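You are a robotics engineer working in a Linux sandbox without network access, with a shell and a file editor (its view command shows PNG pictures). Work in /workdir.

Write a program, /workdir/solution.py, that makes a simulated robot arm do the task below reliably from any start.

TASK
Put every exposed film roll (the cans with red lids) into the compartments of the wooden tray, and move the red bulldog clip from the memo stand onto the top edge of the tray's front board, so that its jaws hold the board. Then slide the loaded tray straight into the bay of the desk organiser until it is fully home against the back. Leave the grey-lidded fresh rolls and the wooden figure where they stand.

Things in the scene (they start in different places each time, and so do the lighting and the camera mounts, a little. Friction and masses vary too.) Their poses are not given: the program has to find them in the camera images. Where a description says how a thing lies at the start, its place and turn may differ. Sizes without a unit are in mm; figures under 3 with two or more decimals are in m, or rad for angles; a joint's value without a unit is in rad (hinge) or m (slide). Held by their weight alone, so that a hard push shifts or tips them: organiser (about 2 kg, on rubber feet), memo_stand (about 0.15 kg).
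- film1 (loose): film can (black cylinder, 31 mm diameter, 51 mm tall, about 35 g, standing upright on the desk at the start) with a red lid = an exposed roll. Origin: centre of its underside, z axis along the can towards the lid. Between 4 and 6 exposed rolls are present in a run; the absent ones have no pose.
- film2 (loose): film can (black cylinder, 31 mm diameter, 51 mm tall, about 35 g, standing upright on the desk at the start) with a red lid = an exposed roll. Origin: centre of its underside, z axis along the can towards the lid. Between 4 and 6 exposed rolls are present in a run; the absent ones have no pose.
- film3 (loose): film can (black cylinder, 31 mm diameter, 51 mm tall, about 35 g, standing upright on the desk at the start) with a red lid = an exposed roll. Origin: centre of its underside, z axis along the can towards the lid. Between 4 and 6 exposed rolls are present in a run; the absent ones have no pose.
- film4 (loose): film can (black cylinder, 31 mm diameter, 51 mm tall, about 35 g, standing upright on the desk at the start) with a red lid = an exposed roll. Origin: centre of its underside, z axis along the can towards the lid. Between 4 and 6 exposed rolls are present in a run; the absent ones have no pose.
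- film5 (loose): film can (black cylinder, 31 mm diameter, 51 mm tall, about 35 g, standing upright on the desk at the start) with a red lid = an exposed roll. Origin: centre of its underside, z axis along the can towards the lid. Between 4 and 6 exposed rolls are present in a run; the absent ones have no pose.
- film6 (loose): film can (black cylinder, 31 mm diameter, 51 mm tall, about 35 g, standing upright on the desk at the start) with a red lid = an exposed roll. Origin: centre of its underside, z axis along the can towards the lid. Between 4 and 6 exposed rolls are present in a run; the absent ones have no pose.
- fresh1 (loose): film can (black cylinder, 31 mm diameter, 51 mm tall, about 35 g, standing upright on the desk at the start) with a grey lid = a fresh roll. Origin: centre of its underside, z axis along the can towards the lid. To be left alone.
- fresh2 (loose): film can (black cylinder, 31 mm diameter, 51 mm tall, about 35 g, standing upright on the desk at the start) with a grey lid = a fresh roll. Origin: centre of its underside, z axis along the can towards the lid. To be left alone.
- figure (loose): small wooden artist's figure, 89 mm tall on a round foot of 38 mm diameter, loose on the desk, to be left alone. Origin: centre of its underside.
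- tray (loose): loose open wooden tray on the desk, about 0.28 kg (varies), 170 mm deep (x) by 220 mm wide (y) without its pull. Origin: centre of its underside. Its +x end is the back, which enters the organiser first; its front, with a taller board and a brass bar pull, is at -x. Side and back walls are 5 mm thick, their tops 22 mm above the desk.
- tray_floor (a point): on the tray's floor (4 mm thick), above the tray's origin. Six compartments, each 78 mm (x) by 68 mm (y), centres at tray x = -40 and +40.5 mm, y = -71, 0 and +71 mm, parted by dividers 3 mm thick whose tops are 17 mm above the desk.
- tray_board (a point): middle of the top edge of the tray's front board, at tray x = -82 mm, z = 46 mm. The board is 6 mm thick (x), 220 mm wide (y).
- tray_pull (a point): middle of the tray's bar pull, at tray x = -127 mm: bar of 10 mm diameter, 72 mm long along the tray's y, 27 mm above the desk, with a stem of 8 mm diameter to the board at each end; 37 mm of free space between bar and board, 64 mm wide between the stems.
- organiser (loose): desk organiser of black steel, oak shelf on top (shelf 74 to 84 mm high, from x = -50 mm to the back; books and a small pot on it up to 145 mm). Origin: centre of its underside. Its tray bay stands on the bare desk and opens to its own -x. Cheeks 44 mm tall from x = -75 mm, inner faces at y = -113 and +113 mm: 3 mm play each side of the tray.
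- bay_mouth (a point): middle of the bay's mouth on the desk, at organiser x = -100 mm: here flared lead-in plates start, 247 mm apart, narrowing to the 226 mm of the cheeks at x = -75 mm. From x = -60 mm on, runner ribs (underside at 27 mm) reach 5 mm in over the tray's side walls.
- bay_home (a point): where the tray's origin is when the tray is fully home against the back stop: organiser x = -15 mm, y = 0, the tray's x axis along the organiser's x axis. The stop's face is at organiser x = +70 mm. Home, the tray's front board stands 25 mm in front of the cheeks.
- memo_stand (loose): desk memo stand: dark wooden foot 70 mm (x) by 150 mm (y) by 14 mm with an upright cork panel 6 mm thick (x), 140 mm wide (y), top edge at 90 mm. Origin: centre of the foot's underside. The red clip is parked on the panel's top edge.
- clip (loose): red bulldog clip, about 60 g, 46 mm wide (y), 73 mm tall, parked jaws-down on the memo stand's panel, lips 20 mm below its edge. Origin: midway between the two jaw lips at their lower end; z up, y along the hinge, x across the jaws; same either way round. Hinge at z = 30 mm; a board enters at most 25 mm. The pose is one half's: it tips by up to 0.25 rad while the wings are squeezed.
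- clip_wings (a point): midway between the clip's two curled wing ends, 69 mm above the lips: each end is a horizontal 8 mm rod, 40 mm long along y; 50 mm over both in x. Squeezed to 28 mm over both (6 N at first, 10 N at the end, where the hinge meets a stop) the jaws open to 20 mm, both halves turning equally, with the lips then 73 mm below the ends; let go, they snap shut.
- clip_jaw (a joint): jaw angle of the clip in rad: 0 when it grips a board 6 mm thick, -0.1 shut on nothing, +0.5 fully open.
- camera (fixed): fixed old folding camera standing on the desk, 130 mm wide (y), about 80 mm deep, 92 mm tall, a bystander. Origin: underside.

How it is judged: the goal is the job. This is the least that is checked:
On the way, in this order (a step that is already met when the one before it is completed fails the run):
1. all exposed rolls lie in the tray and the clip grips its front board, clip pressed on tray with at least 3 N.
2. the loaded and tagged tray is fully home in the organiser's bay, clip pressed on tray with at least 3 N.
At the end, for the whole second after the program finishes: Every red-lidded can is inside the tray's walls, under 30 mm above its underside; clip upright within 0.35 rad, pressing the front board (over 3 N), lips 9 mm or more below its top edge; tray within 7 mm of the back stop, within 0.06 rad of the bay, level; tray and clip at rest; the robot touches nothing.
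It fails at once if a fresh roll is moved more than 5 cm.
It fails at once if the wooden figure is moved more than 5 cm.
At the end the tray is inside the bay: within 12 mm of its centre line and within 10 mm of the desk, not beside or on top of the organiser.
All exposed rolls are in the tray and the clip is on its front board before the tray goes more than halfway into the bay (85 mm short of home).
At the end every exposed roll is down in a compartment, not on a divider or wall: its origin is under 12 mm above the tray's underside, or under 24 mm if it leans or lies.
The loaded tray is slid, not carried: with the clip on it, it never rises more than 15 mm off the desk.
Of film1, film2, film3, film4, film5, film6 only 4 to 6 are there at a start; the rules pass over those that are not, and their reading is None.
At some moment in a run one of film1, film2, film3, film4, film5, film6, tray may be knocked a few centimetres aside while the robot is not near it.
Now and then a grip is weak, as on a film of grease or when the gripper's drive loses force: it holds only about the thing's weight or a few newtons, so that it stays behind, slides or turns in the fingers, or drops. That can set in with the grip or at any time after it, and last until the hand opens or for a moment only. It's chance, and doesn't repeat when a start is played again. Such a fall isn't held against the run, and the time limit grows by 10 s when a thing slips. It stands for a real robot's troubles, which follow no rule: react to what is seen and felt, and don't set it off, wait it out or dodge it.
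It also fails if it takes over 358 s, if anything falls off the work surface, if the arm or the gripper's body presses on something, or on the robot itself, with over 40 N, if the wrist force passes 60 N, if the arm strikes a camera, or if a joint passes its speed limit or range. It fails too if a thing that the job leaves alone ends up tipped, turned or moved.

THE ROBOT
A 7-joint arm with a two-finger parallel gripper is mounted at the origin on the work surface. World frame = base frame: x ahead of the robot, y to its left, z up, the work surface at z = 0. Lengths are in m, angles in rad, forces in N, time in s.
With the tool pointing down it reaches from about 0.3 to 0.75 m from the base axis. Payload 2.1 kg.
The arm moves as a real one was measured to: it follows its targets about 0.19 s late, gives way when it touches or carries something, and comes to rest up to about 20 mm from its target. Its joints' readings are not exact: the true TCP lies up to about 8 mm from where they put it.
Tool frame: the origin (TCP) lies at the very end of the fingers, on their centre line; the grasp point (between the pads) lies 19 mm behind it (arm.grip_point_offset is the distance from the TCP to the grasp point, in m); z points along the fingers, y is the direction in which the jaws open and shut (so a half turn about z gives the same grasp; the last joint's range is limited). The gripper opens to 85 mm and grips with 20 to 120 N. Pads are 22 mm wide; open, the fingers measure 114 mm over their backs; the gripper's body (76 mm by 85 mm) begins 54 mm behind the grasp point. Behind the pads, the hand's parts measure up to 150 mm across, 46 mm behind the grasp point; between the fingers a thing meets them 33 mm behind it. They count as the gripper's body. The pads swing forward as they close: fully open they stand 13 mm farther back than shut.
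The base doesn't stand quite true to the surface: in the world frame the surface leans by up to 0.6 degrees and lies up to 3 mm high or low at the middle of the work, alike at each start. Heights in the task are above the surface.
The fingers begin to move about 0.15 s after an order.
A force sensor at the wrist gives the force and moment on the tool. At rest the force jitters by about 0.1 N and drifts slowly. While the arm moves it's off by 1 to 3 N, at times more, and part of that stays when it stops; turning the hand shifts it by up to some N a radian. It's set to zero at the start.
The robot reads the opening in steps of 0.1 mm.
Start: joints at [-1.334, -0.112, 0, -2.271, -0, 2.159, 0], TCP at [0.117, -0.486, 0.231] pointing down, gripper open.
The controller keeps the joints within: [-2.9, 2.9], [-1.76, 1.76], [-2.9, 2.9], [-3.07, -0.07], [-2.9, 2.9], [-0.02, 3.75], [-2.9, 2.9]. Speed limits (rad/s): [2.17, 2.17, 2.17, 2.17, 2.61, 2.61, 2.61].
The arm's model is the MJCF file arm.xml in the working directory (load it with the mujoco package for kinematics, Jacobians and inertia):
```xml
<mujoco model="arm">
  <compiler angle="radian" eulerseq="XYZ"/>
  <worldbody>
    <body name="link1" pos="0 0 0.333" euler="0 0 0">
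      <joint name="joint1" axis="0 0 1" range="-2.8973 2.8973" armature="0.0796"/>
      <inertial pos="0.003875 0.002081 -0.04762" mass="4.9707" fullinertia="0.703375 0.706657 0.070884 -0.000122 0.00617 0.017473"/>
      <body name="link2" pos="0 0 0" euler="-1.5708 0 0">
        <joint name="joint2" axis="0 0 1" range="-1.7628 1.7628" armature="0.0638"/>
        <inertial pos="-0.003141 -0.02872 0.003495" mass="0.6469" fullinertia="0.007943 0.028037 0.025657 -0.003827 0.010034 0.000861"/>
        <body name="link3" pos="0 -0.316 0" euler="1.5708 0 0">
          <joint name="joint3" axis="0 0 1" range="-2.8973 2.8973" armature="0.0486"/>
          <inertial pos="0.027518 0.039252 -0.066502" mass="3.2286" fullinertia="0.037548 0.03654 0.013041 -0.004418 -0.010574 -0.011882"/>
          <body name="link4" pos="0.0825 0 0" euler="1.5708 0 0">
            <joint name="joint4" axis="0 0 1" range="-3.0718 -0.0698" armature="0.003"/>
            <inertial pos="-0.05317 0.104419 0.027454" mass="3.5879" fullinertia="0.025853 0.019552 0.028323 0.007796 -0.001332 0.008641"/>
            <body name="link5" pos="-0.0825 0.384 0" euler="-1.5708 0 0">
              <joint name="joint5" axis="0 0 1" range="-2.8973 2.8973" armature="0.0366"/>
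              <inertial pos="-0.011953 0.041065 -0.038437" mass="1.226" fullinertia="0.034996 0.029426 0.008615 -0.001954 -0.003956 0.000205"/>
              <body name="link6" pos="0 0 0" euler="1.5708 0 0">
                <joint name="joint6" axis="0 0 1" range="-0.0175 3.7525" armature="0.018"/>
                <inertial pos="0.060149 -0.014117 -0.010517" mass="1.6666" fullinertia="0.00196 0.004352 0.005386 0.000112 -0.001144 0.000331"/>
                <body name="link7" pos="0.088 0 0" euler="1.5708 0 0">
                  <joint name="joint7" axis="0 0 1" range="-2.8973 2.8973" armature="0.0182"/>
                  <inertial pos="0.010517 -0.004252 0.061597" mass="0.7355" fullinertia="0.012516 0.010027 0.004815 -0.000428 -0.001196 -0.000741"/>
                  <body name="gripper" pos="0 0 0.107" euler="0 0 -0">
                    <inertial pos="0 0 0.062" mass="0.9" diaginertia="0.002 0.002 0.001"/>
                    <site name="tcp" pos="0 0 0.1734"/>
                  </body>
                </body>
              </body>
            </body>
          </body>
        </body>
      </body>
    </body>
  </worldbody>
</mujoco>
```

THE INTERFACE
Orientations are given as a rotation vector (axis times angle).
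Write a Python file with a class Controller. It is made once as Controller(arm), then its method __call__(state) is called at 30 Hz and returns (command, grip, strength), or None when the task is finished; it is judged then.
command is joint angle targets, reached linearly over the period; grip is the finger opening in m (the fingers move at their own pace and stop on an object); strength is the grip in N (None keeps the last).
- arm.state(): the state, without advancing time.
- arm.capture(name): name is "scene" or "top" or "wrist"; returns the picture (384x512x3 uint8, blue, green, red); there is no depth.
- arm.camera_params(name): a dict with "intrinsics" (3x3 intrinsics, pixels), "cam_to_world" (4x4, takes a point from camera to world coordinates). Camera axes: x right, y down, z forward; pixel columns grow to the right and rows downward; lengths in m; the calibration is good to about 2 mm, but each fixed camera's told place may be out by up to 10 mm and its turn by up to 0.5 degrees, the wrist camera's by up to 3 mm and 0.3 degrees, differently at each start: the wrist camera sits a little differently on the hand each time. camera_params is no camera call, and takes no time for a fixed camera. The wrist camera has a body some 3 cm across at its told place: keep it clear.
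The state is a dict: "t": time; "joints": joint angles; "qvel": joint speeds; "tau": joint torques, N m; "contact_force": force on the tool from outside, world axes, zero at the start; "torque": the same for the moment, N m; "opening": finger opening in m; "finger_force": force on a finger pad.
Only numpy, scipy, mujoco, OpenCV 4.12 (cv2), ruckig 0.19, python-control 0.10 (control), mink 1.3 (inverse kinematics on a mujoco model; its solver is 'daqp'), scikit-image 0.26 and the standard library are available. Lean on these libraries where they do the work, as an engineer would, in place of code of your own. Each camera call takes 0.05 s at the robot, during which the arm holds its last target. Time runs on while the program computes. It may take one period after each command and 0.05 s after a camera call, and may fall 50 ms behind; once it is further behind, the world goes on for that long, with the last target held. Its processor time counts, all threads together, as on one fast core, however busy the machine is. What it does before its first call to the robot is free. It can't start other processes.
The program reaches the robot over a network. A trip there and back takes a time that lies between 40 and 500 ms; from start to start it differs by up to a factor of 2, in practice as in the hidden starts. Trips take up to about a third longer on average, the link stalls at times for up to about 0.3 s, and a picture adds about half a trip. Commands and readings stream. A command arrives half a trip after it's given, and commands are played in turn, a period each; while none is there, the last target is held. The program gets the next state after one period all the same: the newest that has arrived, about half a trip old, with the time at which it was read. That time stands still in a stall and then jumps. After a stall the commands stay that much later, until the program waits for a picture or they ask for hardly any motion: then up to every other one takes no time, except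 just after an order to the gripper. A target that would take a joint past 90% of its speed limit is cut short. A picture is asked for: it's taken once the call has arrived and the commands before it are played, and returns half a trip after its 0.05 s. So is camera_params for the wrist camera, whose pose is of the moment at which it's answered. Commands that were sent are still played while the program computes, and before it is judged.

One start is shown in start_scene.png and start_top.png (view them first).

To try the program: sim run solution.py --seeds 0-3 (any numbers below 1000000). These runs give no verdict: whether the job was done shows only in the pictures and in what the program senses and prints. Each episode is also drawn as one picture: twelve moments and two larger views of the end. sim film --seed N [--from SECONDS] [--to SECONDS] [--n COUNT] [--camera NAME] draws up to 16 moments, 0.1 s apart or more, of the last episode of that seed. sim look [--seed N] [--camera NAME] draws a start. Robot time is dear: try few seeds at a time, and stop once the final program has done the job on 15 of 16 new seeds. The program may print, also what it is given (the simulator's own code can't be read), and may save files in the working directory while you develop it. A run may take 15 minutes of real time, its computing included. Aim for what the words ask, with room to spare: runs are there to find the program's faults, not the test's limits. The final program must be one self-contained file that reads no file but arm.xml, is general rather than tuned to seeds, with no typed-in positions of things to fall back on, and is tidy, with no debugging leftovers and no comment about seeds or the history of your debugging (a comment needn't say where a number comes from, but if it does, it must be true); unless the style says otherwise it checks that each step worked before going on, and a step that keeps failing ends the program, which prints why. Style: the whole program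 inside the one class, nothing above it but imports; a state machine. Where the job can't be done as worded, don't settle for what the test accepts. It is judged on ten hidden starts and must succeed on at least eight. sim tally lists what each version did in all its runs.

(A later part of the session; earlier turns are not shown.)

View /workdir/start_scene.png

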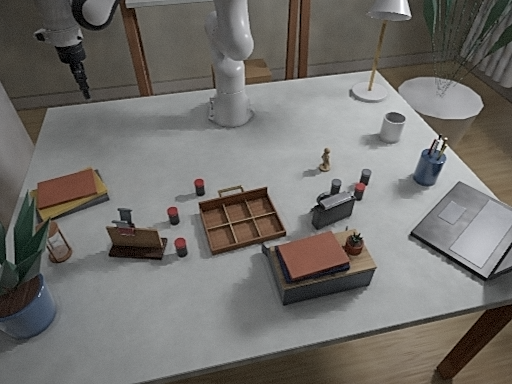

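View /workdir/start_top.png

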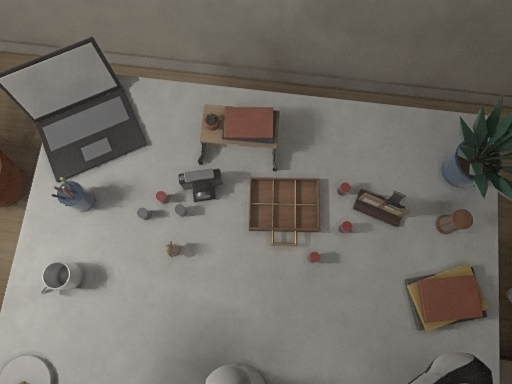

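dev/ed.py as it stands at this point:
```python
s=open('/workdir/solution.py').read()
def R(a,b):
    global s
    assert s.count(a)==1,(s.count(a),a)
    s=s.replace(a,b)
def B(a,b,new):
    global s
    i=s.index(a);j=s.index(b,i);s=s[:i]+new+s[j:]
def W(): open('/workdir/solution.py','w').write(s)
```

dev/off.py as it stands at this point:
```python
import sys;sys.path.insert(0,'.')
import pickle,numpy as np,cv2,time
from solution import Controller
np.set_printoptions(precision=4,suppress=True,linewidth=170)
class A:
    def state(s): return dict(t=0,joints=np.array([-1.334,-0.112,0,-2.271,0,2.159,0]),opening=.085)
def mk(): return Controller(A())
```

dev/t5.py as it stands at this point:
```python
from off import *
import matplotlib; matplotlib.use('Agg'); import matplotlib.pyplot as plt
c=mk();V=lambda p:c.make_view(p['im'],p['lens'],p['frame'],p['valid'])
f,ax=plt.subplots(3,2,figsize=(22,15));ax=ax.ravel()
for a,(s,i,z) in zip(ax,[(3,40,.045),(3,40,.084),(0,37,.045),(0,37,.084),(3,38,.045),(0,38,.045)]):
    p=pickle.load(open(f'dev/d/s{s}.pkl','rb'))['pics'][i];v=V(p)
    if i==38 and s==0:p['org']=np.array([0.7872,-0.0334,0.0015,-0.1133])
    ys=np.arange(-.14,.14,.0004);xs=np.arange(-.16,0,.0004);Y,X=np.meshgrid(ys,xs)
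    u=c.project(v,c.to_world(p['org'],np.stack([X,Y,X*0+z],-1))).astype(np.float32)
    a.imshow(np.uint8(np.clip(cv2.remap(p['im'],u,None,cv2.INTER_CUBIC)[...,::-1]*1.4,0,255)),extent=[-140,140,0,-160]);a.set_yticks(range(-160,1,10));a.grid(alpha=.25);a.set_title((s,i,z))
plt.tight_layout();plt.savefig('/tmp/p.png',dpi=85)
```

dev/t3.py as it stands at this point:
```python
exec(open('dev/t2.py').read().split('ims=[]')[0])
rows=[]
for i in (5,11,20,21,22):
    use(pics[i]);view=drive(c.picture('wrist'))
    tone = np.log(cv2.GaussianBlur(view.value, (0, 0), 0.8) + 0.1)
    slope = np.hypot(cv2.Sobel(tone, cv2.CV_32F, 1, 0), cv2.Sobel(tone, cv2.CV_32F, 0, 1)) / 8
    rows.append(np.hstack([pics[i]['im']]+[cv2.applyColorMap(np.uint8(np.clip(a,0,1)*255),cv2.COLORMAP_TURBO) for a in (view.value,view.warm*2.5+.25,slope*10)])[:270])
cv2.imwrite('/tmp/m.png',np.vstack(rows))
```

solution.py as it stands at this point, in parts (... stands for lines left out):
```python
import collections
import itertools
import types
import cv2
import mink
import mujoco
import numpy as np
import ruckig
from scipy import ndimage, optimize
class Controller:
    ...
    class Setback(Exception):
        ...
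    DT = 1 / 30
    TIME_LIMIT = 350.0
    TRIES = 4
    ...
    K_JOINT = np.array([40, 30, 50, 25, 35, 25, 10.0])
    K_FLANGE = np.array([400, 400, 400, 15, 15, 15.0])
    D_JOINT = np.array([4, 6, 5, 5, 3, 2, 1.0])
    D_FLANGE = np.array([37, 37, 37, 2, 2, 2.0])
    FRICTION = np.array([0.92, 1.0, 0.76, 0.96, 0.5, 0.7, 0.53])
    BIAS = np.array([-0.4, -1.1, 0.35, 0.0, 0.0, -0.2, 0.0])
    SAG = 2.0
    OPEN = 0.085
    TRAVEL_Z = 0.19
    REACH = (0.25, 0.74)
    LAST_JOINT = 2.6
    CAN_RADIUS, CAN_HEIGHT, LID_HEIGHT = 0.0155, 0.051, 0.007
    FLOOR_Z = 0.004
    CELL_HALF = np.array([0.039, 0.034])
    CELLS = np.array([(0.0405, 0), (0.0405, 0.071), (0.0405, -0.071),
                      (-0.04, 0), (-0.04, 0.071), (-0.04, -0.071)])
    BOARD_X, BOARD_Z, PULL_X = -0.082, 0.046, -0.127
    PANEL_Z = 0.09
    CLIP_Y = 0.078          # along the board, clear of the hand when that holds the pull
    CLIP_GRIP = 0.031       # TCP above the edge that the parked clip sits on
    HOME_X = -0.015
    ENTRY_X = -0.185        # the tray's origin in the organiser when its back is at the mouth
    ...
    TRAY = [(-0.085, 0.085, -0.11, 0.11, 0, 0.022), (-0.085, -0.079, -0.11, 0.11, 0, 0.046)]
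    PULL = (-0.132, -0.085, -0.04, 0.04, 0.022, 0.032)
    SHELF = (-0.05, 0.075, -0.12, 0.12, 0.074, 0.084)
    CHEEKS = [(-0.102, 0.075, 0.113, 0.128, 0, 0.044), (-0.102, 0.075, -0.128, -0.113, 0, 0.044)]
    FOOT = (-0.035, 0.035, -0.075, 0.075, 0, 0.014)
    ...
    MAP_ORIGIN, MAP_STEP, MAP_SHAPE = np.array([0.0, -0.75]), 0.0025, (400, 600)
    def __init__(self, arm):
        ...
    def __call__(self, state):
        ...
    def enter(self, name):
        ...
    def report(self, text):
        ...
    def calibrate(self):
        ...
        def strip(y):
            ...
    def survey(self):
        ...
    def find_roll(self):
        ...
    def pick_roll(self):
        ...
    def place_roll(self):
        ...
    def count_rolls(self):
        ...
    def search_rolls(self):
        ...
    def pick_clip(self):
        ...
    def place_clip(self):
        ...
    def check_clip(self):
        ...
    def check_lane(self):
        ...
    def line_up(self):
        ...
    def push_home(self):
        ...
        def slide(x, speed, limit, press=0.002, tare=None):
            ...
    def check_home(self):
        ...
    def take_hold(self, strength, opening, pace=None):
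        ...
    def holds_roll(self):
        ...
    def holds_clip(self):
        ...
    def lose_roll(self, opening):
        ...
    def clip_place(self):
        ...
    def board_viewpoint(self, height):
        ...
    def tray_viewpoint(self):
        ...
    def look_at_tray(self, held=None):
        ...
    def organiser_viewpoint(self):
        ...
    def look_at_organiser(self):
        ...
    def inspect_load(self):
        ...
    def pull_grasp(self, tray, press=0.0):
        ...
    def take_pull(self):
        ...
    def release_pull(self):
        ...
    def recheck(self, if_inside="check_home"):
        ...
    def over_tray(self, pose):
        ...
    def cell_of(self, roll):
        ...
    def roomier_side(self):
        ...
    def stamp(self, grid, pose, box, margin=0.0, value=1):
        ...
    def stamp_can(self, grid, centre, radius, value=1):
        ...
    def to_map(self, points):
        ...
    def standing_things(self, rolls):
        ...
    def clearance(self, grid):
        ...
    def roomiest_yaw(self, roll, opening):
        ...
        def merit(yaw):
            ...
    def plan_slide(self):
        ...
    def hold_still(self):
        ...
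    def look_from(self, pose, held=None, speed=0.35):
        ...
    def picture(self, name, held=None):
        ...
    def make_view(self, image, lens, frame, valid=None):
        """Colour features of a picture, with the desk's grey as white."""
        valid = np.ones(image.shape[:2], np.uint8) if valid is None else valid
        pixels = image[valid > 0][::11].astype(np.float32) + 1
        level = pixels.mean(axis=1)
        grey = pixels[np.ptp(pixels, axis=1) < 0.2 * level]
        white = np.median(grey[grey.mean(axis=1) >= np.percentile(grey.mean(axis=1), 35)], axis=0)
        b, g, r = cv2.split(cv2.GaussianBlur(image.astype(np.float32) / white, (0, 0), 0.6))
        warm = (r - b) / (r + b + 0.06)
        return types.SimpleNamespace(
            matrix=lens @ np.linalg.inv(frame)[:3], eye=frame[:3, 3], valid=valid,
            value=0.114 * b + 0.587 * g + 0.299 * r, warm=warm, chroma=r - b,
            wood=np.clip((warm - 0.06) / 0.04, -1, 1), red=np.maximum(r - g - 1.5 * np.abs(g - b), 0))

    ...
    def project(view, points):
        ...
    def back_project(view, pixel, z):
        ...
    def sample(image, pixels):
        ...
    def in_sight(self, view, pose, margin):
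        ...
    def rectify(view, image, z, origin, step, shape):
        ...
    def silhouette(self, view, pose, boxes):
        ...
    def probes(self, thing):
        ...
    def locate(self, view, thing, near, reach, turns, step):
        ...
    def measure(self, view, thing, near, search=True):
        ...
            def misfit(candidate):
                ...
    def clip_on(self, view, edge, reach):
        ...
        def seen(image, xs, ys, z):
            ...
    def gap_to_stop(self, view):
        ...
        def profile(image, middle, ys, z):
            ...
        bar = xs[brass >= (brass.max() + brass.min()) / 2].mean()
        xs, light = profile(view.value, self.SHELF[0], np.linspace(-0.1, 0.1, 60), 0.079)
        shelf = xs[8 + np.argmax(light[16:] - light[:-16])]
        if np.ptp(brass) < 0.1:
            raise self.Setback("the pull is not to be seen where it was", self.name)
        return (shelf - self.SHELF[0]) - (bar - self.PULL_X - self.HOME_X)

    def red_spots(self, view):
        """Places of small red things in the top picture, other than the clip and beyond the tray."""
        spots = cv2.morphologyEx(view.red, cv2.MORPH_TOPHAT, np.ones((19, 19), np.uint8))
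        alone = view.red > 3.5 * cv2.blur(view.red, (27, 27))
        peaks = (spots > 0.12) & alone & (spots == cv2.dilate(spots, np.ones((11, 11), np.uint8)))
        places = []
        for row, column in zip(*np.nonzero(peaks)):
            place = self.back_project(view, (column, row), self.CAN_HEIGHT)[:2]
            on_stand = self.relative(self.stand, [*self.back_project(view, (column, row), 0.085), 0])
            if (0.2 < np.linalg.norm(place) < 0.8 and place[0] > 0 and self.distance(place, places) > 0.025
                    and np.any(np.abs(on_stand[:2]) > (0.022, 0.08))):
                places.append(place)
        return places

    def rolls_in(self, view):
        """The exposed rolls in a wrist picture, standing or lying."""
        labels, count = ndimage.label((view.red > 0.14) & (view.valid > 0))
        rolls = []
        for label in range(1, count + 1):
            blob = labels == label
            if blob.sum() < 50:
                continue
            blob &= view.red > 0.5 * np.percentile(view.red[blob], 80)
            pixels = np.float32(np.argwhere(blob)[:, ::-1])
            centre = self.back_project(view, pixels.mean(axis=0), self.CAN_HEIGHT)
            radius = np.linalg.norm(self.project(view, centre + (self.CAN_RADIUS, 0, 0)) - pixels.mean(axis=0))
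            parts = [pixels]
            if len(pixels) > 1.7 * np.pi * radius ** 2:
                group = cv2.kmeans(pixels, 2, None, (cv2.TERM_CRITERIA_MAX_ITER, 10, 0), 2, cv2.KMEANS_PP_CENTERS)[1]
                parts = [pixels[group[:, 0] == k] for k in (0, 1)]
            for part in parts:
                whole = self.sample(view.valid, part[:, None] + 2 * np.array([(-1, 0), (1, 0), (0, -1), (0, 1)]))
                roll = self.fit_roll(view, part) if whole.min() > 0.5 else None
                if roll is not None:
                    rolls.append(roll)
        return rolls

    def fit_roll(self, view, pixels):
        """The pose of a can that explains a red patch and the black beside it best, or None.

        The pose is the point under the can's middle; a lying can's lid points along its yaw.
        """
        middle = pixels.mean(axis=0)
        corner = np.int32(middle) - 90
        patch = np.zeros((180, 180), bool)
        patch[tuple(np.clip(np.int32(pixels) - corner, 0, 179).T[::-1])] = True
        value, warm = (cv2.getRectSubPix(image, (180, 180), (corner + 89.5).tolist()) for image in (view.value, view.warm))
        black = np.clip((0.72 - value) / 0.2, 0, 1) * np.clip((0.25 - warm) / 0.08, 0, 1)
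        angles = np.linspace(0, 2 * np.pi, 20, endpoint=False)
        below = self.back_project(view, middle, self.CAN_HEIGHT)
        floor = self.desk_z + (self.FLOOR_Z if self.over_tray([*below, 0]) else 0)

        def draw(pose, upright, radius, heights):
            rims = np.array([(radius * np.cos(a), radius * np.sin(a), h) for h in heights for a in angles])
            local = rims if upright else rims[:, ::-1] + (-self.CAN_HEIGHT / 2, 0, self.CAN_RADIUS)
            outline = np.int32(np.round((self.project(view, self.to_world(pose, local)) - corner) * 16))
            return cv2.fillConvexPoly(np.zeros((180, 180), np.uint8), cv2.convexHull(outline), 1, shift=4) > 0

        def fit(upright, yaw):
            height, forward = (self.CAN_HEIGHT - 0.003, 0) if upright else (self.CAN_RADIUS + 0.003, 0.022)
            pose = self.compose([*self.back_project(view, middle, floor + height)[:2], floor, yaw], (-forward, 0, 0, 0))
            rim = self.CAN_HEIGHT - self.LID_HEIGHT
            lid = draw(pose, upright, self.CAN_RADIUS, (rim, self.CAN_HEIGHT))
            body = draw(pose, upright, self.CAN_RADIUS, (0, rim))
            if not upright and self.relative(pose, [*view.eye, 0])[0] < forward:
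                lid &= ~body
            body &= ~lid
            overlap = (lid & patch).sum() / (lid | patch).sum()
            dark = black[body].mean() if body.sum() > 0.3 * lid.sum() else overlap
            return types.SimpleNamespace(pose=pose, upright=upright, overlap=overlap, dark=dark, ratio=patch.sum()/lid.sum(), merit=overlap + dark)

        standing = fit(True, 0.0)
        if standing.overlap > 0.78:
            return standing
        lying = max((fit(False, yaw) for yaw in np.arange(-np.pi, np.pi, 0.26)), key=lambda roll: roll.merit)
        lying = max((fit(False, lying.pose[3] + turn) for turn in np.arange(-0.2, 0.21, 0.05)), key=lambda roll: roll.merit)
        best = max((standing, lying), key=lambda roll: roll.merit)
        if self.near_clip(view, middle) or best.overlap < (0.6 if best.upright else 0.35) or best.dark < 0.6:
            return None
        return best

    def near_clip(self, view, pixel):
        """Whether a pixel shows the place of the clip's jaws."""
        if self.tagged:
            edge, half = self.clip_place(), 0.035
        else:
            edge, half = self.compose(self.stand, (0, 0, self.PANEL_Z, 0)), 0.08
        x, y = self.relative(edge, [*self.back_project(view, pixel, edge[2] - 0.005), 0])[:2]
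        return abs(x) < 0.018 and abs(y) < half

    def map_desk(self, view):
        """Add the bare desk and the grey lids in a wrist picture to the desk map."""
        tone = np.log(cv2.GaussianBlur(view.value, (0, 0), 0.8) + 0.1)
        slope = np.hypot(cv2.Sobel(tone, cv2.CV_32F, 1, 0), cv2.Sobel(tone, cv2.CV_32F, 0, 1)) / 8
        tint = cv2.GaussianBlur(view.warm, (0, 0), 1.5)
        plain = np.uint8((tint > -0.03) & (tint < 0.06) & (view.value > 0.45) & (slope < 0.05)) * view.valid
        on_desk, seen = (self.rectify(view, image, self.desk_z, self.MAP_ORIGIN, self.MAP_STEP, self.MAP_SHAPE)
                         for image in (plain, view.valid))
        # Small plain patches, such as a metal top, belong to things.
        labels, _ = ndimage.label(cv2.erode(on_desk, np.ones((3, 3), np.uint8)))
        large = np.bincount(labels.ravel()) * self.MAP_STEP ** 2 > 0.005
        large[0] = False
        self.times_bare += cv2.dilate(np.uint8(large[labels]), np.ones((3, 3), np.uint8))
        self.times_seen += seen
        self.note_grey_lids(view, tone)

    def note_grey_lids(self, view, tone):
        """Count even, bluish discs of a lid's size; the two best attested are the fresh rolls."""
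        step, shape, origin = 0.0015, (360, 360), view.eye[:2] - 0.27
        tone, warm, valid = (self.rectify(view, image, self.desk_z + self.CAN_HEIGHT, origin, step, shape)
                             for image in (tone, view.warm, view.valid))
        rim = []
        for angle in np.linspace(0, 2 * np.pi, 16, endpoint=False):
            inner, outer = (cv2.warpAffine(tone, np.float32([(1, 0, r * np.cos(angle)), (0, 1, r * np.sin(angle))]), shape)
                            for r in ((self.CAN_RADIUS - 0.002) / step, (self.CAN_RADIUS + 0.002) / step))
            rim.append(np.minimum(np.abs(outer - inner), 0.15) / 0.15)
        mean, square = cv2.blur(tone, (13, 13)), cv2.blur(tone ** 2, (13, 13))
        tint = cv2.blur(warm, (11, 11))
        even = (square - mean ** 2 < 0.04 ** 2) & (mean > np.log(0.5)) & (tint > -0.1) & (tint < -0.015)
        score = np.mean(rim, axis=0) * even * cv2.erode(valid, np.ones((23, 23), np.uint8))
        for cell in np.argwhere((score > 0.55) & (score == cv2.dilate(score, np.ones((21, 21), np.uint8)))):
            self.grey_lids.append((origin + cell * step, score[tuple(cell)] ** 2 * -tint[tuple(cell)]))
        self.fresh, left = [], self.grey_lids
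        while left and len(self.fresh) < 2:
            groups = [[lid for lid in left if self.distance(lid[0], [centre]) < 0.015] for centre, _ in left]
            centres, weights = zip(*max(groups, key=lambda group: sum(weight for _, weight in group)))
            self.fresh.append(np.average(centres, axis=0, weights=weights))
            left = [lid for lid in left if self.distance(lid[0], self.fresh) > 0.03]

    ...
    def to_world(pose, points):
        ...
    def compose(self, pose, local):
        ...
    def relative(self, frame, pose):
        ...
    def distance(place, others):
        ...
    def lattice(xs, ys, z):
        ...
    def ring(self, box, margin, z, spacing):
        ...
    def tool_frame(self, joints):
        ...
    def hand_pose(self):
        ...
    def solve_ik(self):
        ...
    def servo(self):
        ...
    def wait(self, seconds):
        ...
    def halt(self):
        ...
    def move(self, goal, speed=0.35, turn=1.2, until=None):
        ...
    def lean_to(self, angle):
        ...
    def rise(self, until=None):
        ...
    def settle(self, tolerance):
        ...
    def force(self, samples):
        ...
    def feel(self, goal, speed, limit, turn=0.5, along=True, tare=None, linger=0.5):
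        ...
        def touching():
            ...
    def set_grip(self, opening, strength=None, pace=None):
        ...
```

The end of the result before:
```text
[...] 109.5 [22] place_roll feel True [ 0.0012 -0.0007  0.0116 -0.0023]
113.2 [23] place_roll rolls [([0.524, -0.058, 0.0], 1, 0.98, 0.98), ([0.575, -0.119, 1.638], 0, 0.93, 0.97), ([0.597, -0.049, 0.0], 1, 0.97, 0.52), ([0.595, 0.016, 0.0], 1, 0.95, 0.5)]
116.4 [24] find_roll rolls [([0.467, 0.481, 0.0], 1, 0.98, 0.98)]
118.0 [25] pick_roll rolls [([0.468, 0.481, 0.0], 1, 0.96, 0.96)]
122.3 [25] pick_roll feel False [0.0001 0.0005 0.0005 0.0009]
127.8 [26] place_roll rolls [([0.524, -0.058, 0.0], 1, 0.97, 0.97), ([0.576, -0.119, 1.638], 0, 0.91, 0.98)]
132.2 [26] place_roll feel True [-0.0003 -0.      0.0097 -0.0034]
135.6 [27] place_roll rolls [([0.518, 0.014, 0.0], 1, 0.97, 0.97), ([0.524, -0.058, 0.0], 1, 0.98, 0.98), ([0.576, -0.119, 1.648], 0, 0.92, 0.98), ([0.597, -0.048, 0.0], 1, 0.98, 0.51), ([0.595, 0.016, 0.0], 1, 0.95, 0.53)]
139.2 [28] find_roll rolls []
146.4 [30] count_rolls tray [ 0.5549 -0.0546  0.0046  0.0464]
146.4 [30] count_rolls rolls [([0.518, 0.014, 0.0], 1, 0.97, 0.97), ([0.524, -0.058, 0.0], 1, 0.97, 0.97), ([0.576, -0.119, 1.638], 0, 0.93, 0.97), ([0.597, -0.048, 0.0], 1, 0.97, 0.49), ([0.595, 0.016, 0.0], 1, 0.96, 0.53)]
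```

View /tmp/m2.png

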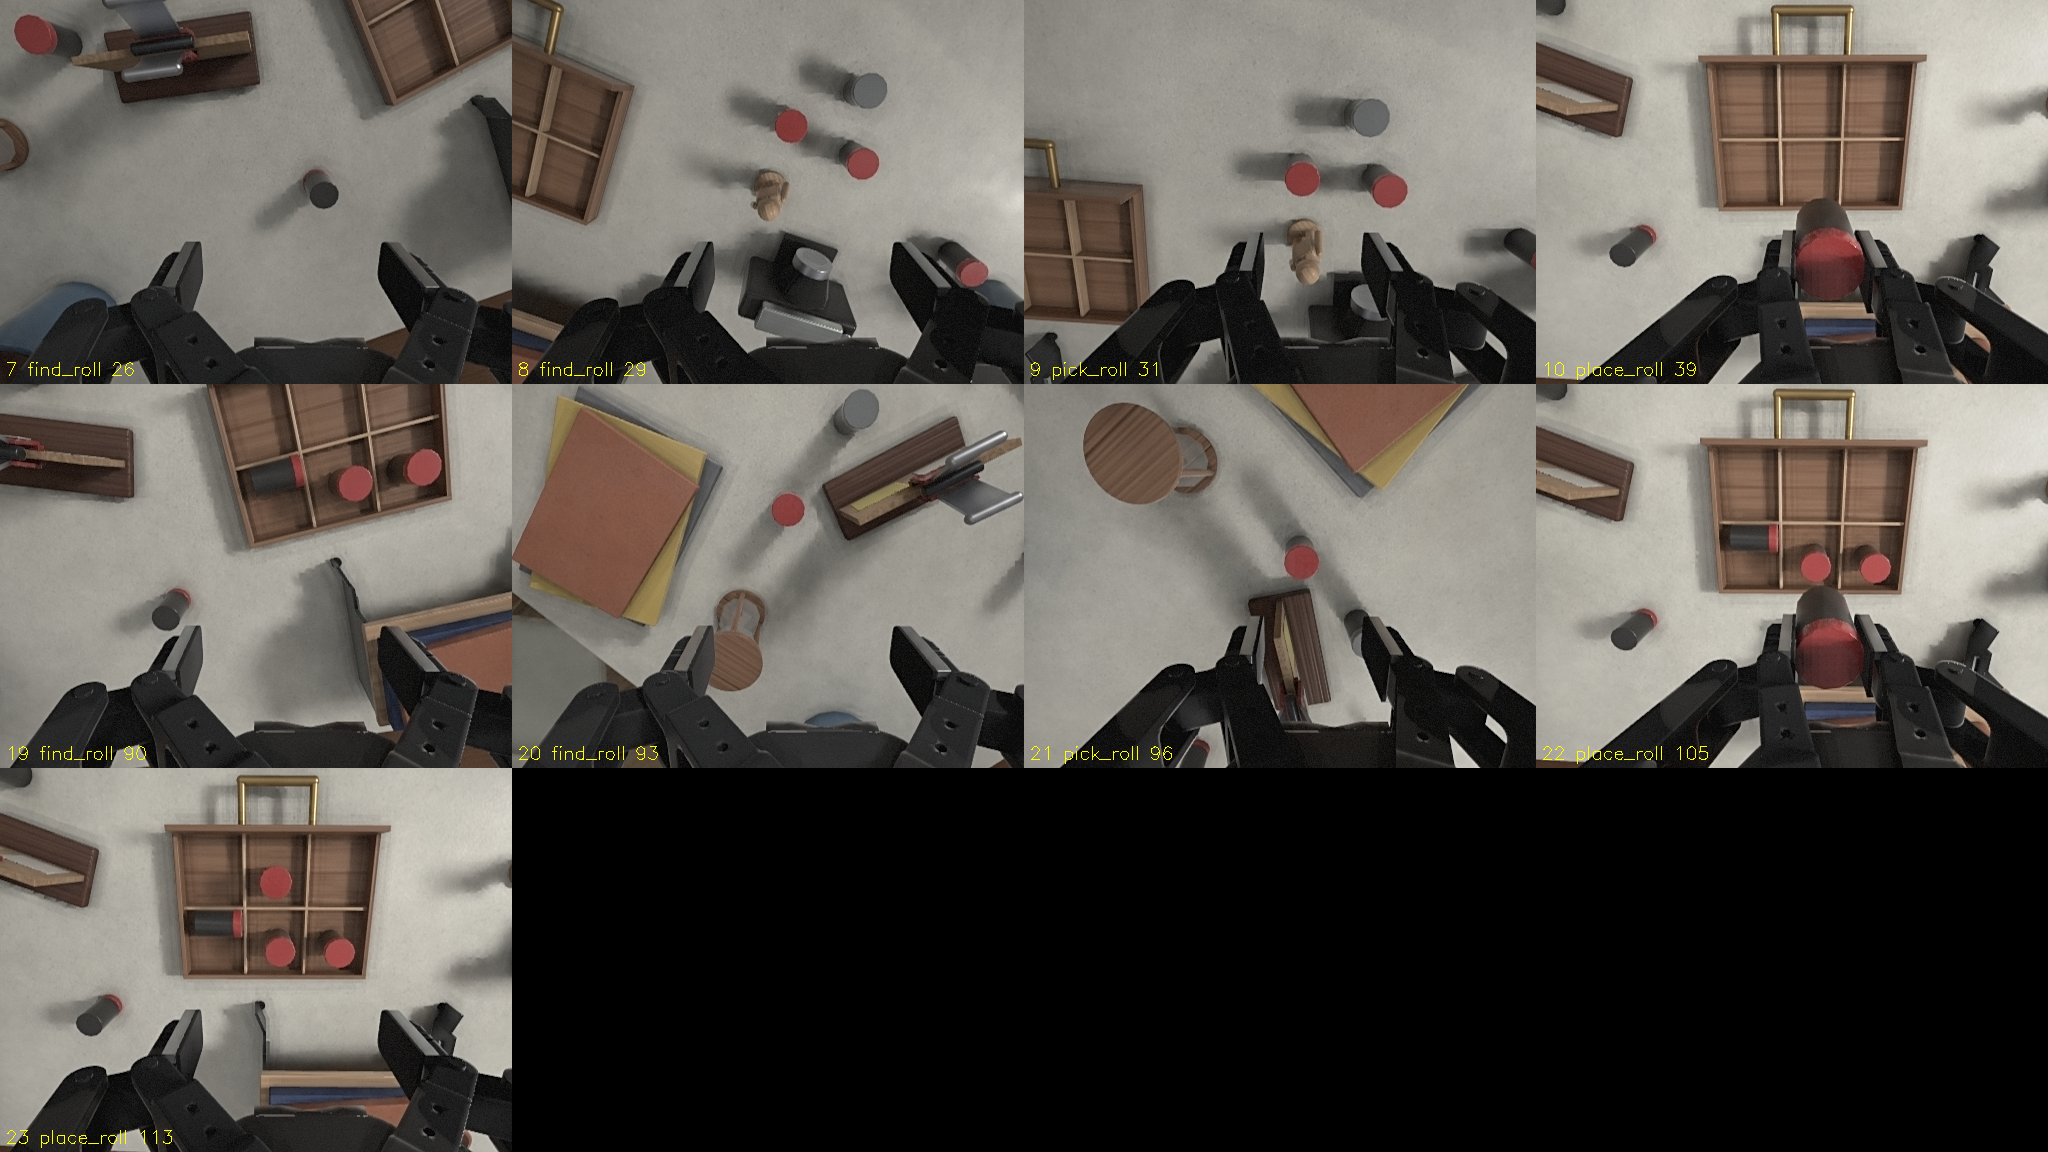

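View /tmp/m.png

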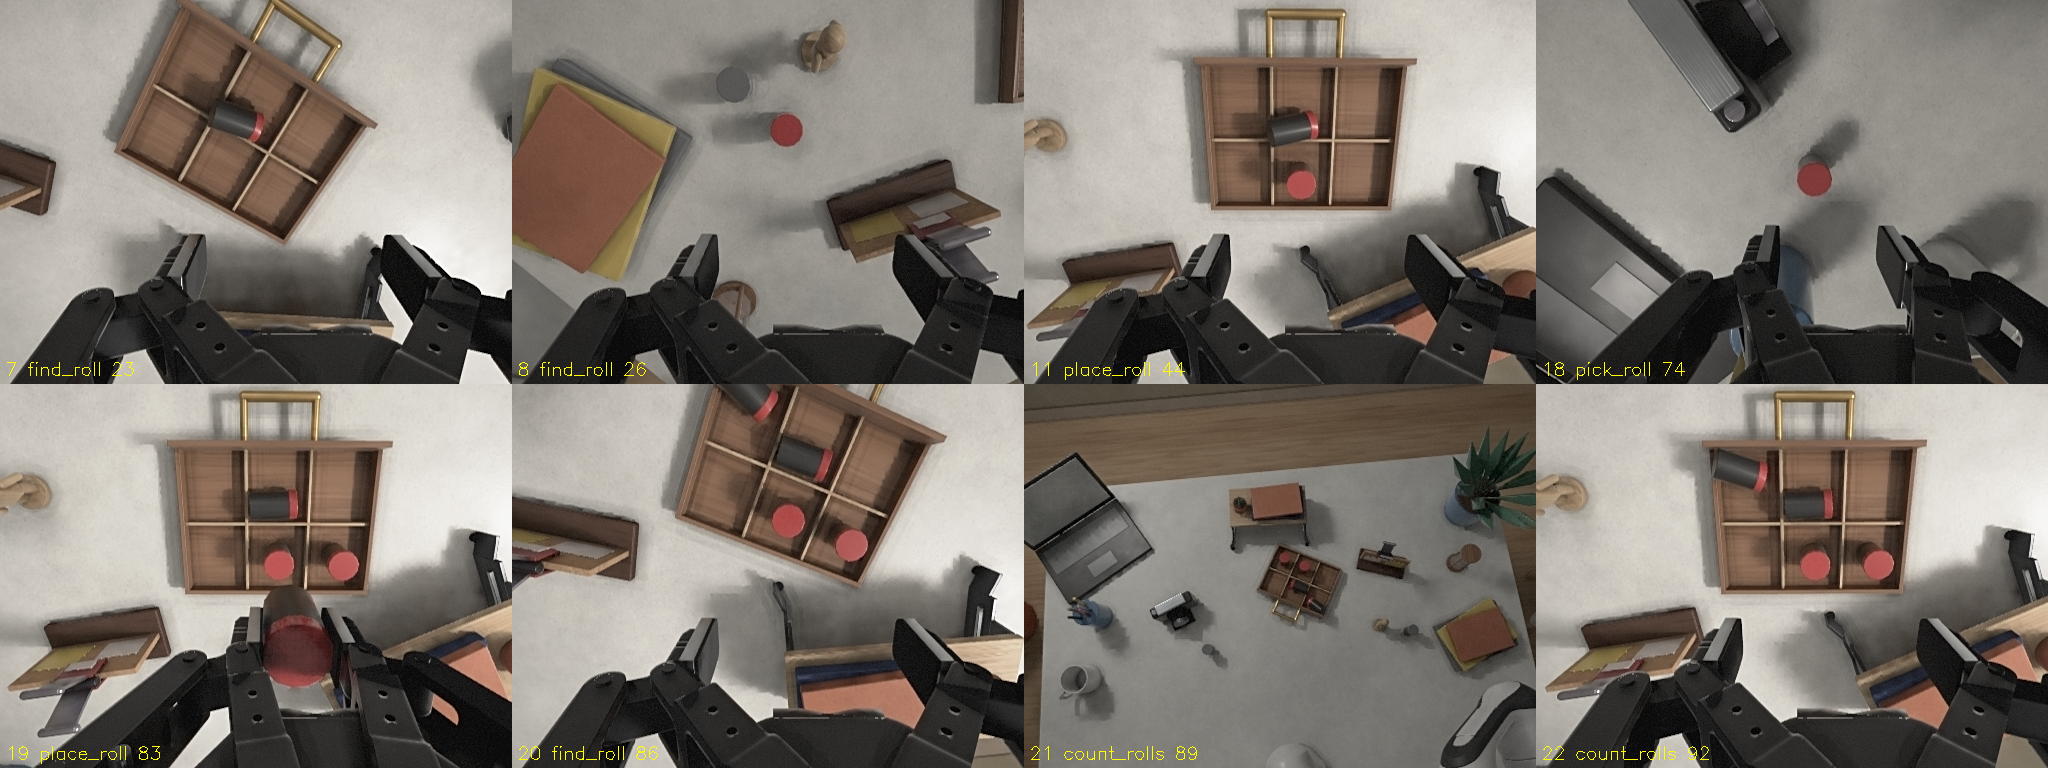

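```bash
cd /workdir; cat > /tmp/e.py <<'E'
import sys;sys.path.insert(0,'dev')
from ed import *
B("    def red_spots","    def near_clip",'''    def red_spots(self, view):
        """Small red things in the top picture, other than the parked clip, as (place, redness)."""
        redness = cv2.morphologyEx(view.red, cv2.MORPH_TOPHAT, np.ones((19, 19), np.uint8))
        alone = view.red > 3.5 * cv2.blur(view.red, (27, 27))
        peaks = (redness > 0.12) & alone & (redness == cv2.dilate(redness, np.ones((11, 11), np.uint8)))
        spots = []
        for row, column in np.argwhere(peaks):
            place = self.back_project(view, (column, row), self.CAN_HEIGHT)[:2]
            on_stand = self.relative(self.stand, [*self.back_project(view, (column, row), 0.085), 0])
            if (0.2 < np.linalg.norm(place) < 0.8 and place[0] > 0 and np.any(np.abs(on_stand[:2]) > (0.022, 0.08))
                    and self.distance(place, [other for other, _ in spots]) > 0.025):
                spots.append((place, redness[row, column]))
        return spots

    def rolls_in(self, view):
        """The exposed rolls in a wrist picture, however they stand or lie.

        A roll's pose is the point of the desk or floor under its middle, with the yaw of its lid;
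        its pitch is the lid's elevation.
        """
        labels, count = ndimage.label((view.red > 0.12) & (view.valid > 0))
        rolls = []
        for label in range(1, count + 1):
            patch = labels == label
            if patch.sum() < 40:
                continue
            patch &= view.red > 0.5 * np.percentile(view.red[patch], 80)
            cut_off = (cv2.dilate(np.uint8(patch), np.ones((5, 5), np.uint8)) > view.valid).any()
            if cut_off or patch[0].any() or patch[:, [0, -1]].any() or patch.sum() > 6000:
                continue
            for _ in range(2):      # two lids that touch make one patch
                roll = self.fit_roll(view, patch) if patch.sum() > 35 else None
                if roll is None or self.distance(roll.pose, [other.pose for other in rolls]) < 0.02:
                    break
                rolls.append(roll)
        for centre, _ in self.discs(view, (0.15, 0.5), (-0.1, 0.15), 0.75):
            if self.distance(centre, [roll.pose for roll in rolls] + self.fresh) > 0.025:
                rolls.append(self.make_roll(centre, 0.0, -np.pi / 2))
        return rolls

    def make_roll(self, place, yaw, pitch):
        floor = self.desk_z + (self.FLOOR_Z if self.over_tray([*place, 0, 0]) else 0)
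        return types.SimpleNamespace(pose=np.r_[place, floor, yaw], pitch=pitch, standing=abs(pitch) > 1)

    def draw_roll(self, view, roll, corner, size):
        """Masks of what is seen of a roll's lid and body, in a square of the picture."""
        c, s = np.cos(roll.pitch), np.sin(roll.pitch)
        half, rim = self.CAN_HEIGHT / 2, self.CAN_HEIGHT / 2 - self.LID_HEIGHT
        axis, middle = np.array([c, 0, s]), np.array([0, 0, half * abs(s) + self.CAN_RADIUS * abs(c)])
        angles = np.linspace(0, 2 * np.pi, 16, endpoint=False)
        circle = middle + self.CAN_RADIUS * np.c_[-s * np.cos(angles), np.sin(angles), c * np.cos(angles)]
        rims = self.project(view, self.to_world(roll.pose, circle + np.multiply.outer((-half, rim, half), axis)[:, None]))
        body, lid = (cv2.fillConvexPoly(np.zeros((size, size), np.uint8),
                                        cv2.convexHull(np.int32((pair.reshape(-1, 2) - corner) * 16)), 1, shift=4) > 0
                     for pair in (rims[:2], rims[1:]))
        if (self.relative(roll.pose, [*view.eye, 0])[:3] - middle) @ axis > rim:
            return lid, body & ~lid
        return lid & ~body, body

    def fit_roll(self, view, patch):
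        """The roll that best explains a red patch and the black beside it; its lid is taken off the patch."""
        middle, size = np.argwhere(patch).mean(axis=0)[::-1], 161
        corner = np.int32(middle) - size // 2
        red, black = (cv2.getRectSubPix(np.float32(image), (size, size), np.int32(middle).tolist())
                      for image in (patch, view.black))
        for_lid, for_body = 2 * red - 1, black - 0.5 - red

        def merit(roll):
            lid, body = self.draw_roll(view, roll, corner, size)
            return for_lid[lid].sum() + for_body[body].sum()

        def guess(yaw, pitch):
            """The roll in this attitude whose lid is seen at the patch."""
            roll = self.make_roll(self.back_project(view, middle, 0.03)[:2], yaw, pitch)
            for _ in range(2):
                seen = np.argwhere(self.draw_roll(view, roll, corner, size)[0])
                if len(seen):
                    at = self.back_project(view, seen.mean(axis=0)[::-1] + corner, 0.03)
                    roll = self.make_roll(roll.pose[:2] + (self.back_project(view, middle, 0.03) - at)[:2], yaw, pitch)
            return roll

        def polish(roll):
            def moved(change):
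                pitch = roll.pitch if roll.standing else np.clip(roll.pitch + 0.2 * change[3], -0.8, 0.8)
                return self.make_roll(roll.pose[:2] + 0.004 * change[:2], roll.pose[3] + 0.2 * change[2], pitch)

            return moved(optimize.minimize(lambda change: -merit(moved(change)), np.zeros(4), method="Nelder-Mead", options={
                "initial_simplex": np.vstack([np.zeros(4), np.eye(4)]), "xatol": 0.05, "fatol": 1, "maxfev": 120}).x)

        roll = guess(0.0, np.pi / 2)
        lid, body = self.draw_roll(view, roll, corner, size)
        if red[lid].sum() < 0.87 * (lid | (red > 0)).sum():
            lying = sorted((guess(yaw, pitch) for yaw in np.arange(-np.pi, np.pi, 0.35) for pitch in (-0.3, 0.3)), key=merit)
            roll = max([polish(start) for start in [roll, guess(0.0, -np.pi / 2), *lying[-3:]]], key=merit)
            lid, body = self.draw_roll(view, roll, corner, size)
            evidence = red[lid].sum() / max(lid.sum(), 1), black[body].sum() / max(body.sum(), 1)
            roll.dbg = np.round(evidence, 2)
            if evidence[0] < 0.5 or evidence[1] < (0.2 if roll.pitch > 1 else 0.55) or self.near_clip(view, middle):
                return None
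        rows, columns = np.nonzero(cv2.dilate(np.uint8(lid), np.ones((7, 7), np.uint8)))
        patch[np.clip(rows + corner[1], 0, patch.shape[0] - 1), np.clip(columns + corner[0], 0, patch.shape[1] - 1)] = False
        return roll

''')
R('''        warm = (r - b) / (r + b + 0.06)
''','''        value, warm = 0.114 * b + 0.587 * g + 0.299 * r, (r - b) / (r + b + 0.06)
''')
R('''            value=0.114 * b + 0.587 * g + 0.299 * r, warm=warm, chroma=r - b,
''','''            value=value, warm=warm, chroma=r - b, tone=np.log(cv2.GaussianBlur(value, (0, 0), 0.8) + 0.1),
            black=np.clip((0.7 - value) / 0.25, 0, 1) * np.clip((0.25 - warm) / 0.1, 0, 1),
''')
B('''        tone = np.log(cv2.GaussianBlur(view.value''','''        tint = cv2.GaussianBlur(view.warm''','''        slope = np.hypot(cv2.Sobel(view.tone, cv2.CV_32F, 1, 0), cv2.Sobel(view.tone, cv2.CV_32F, 0, 1)) / 8
''')
B("        self.note_grey_lids(view, tone)","        self.fresh, left",'''        # Of all bluish grey discs seen so far, the two best attested are the fresh rolls.
        self.grey_lids += self.discs(view, (0.45, 2.0), (-0.1, -0.015), 0.55)
''')
R("    def map_desk(self",'''    def discs(self, view, values, tints, least):
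        """Even discs of a can's size and height, within a range of value and of tint, as (place, weight)."""
        step, shape, origin = 0.0015, (360, 360), view.eye[:2] - 0.27
        tone, warm, valid = (self.rectify(view, image, self.desk_z + self.CAN_HEIGHT, origin, step, shape)
                             for image in (view.tone, view.warm, view.valid))
        rim = []
        for angle in np.linspace(0, 2 * np.pi, 16, endpoint=False):
            inner, outer = (cv2.warpAffine(tone, np.float32([(1, 0, r * np.cos(angle)), (0, 1, r * np.sin(angle))]), shape)
                            for r in ((self.CAN_RADIUS - 0.002) / step, (self.CAN_RADIUS + 0.002) / step))
            rim.append(np.minimum(np.abs(outer - inner), 0.15) / 0.15)
        mean, square, tint = (cv2.blur(image, (13, 13)) for image in (tone, tone ** 2, warm))
        value = np.exp(mean) - 0.1
        even = (square - mean ** 2 < 0.04 ** 2) & (values[0] < value) & (value < values[1]) & (tints[0] < tint) & (tint < tints[1])
        score = np.mean(rim, axis=0) * even * cv2.erode(valid, np.ones((23, 23), np.uint8))
        peaks = np.argwhere((score > least) & (score == cv2.dilate(score, np.ones((21, 21), np.uint8))))
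        return [(origin + cell * step, score[tuple(cell)] ** 2 * abs(tint[tuple(cell)])) for cell in peaks]

    def map_desk(self''')
W()
E
python /tmp/e.py; cat > dev/t12.py <<'E'
from off import *
c=mk();V=lambda p:c.make_view(p['im'],p['lens'],p['frame'],p['valid']);out=[]
for s in sys.argv[1:]:
    P=pickle.load(open(f'dev/d/s{s}.pkl','rb'))['pics'];c=mk()
    for i,p in enumerate(P):
        if p['valid'] is None or p['stand'] is None: continue
        c.tray,c.stand,c.desk_z,c.tagged,c.clip_side,c.organiser=p['tray'],p['stand'],p['desk_z'],p['tagged'],p['side'],p['org'];v=V(p);c.map_desk(v);t=time.time();R=c.rolls_in(v);t=time.time()-t
        if t>.8:print(s,i,t)
        for r in R:
            if r.pitch<1 or hasattr(r,'dbg'):
                u=np.int32(c.project(v,r.pose[:3]+(0,0,.02)));im=cv2.resize(cv2.getRectSubPix(p['im'],(71,71),u.tolist()),None,fx=2.8,fy=2.8,interpolation=cv2.INTER_CUBIC)
                for m,col in zip(c.draw_roll(v,r,u-35,71),((0,255,255),(0,255,0))):
                    for k in cv2.findContours(np.uint8(m),0,1)[0]: cv2.polylines(im,[np.int32((k+.5)*2.8)],True,col)
                cv2.putText(im,f"{s}/{i} p{r.pitch:.2f}",(2,14),0,.5,(255,255,0));cv2.putText(im,f"{getattr(r,'dbg','')}",(2,194),0,.5,(255,255,0));out.append(im)
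print(len(out));out=out[:100];out+=[out[0]*0]*(-len(out)%10)
cv2.imwrite('/tmp/m.png',np.vstack([np.hstack(out[i:i+10]) for i in range(0,len(out),10)]))
E
python dev/t12.py 905 908 0 1 2 3 4 907
```

View /tmp/m.png

```text
0 38 0.9574782848358154
2 9 0.9549672603607178
2 10 1.1012117862701416
907 32 0.8170220851898193
135
```

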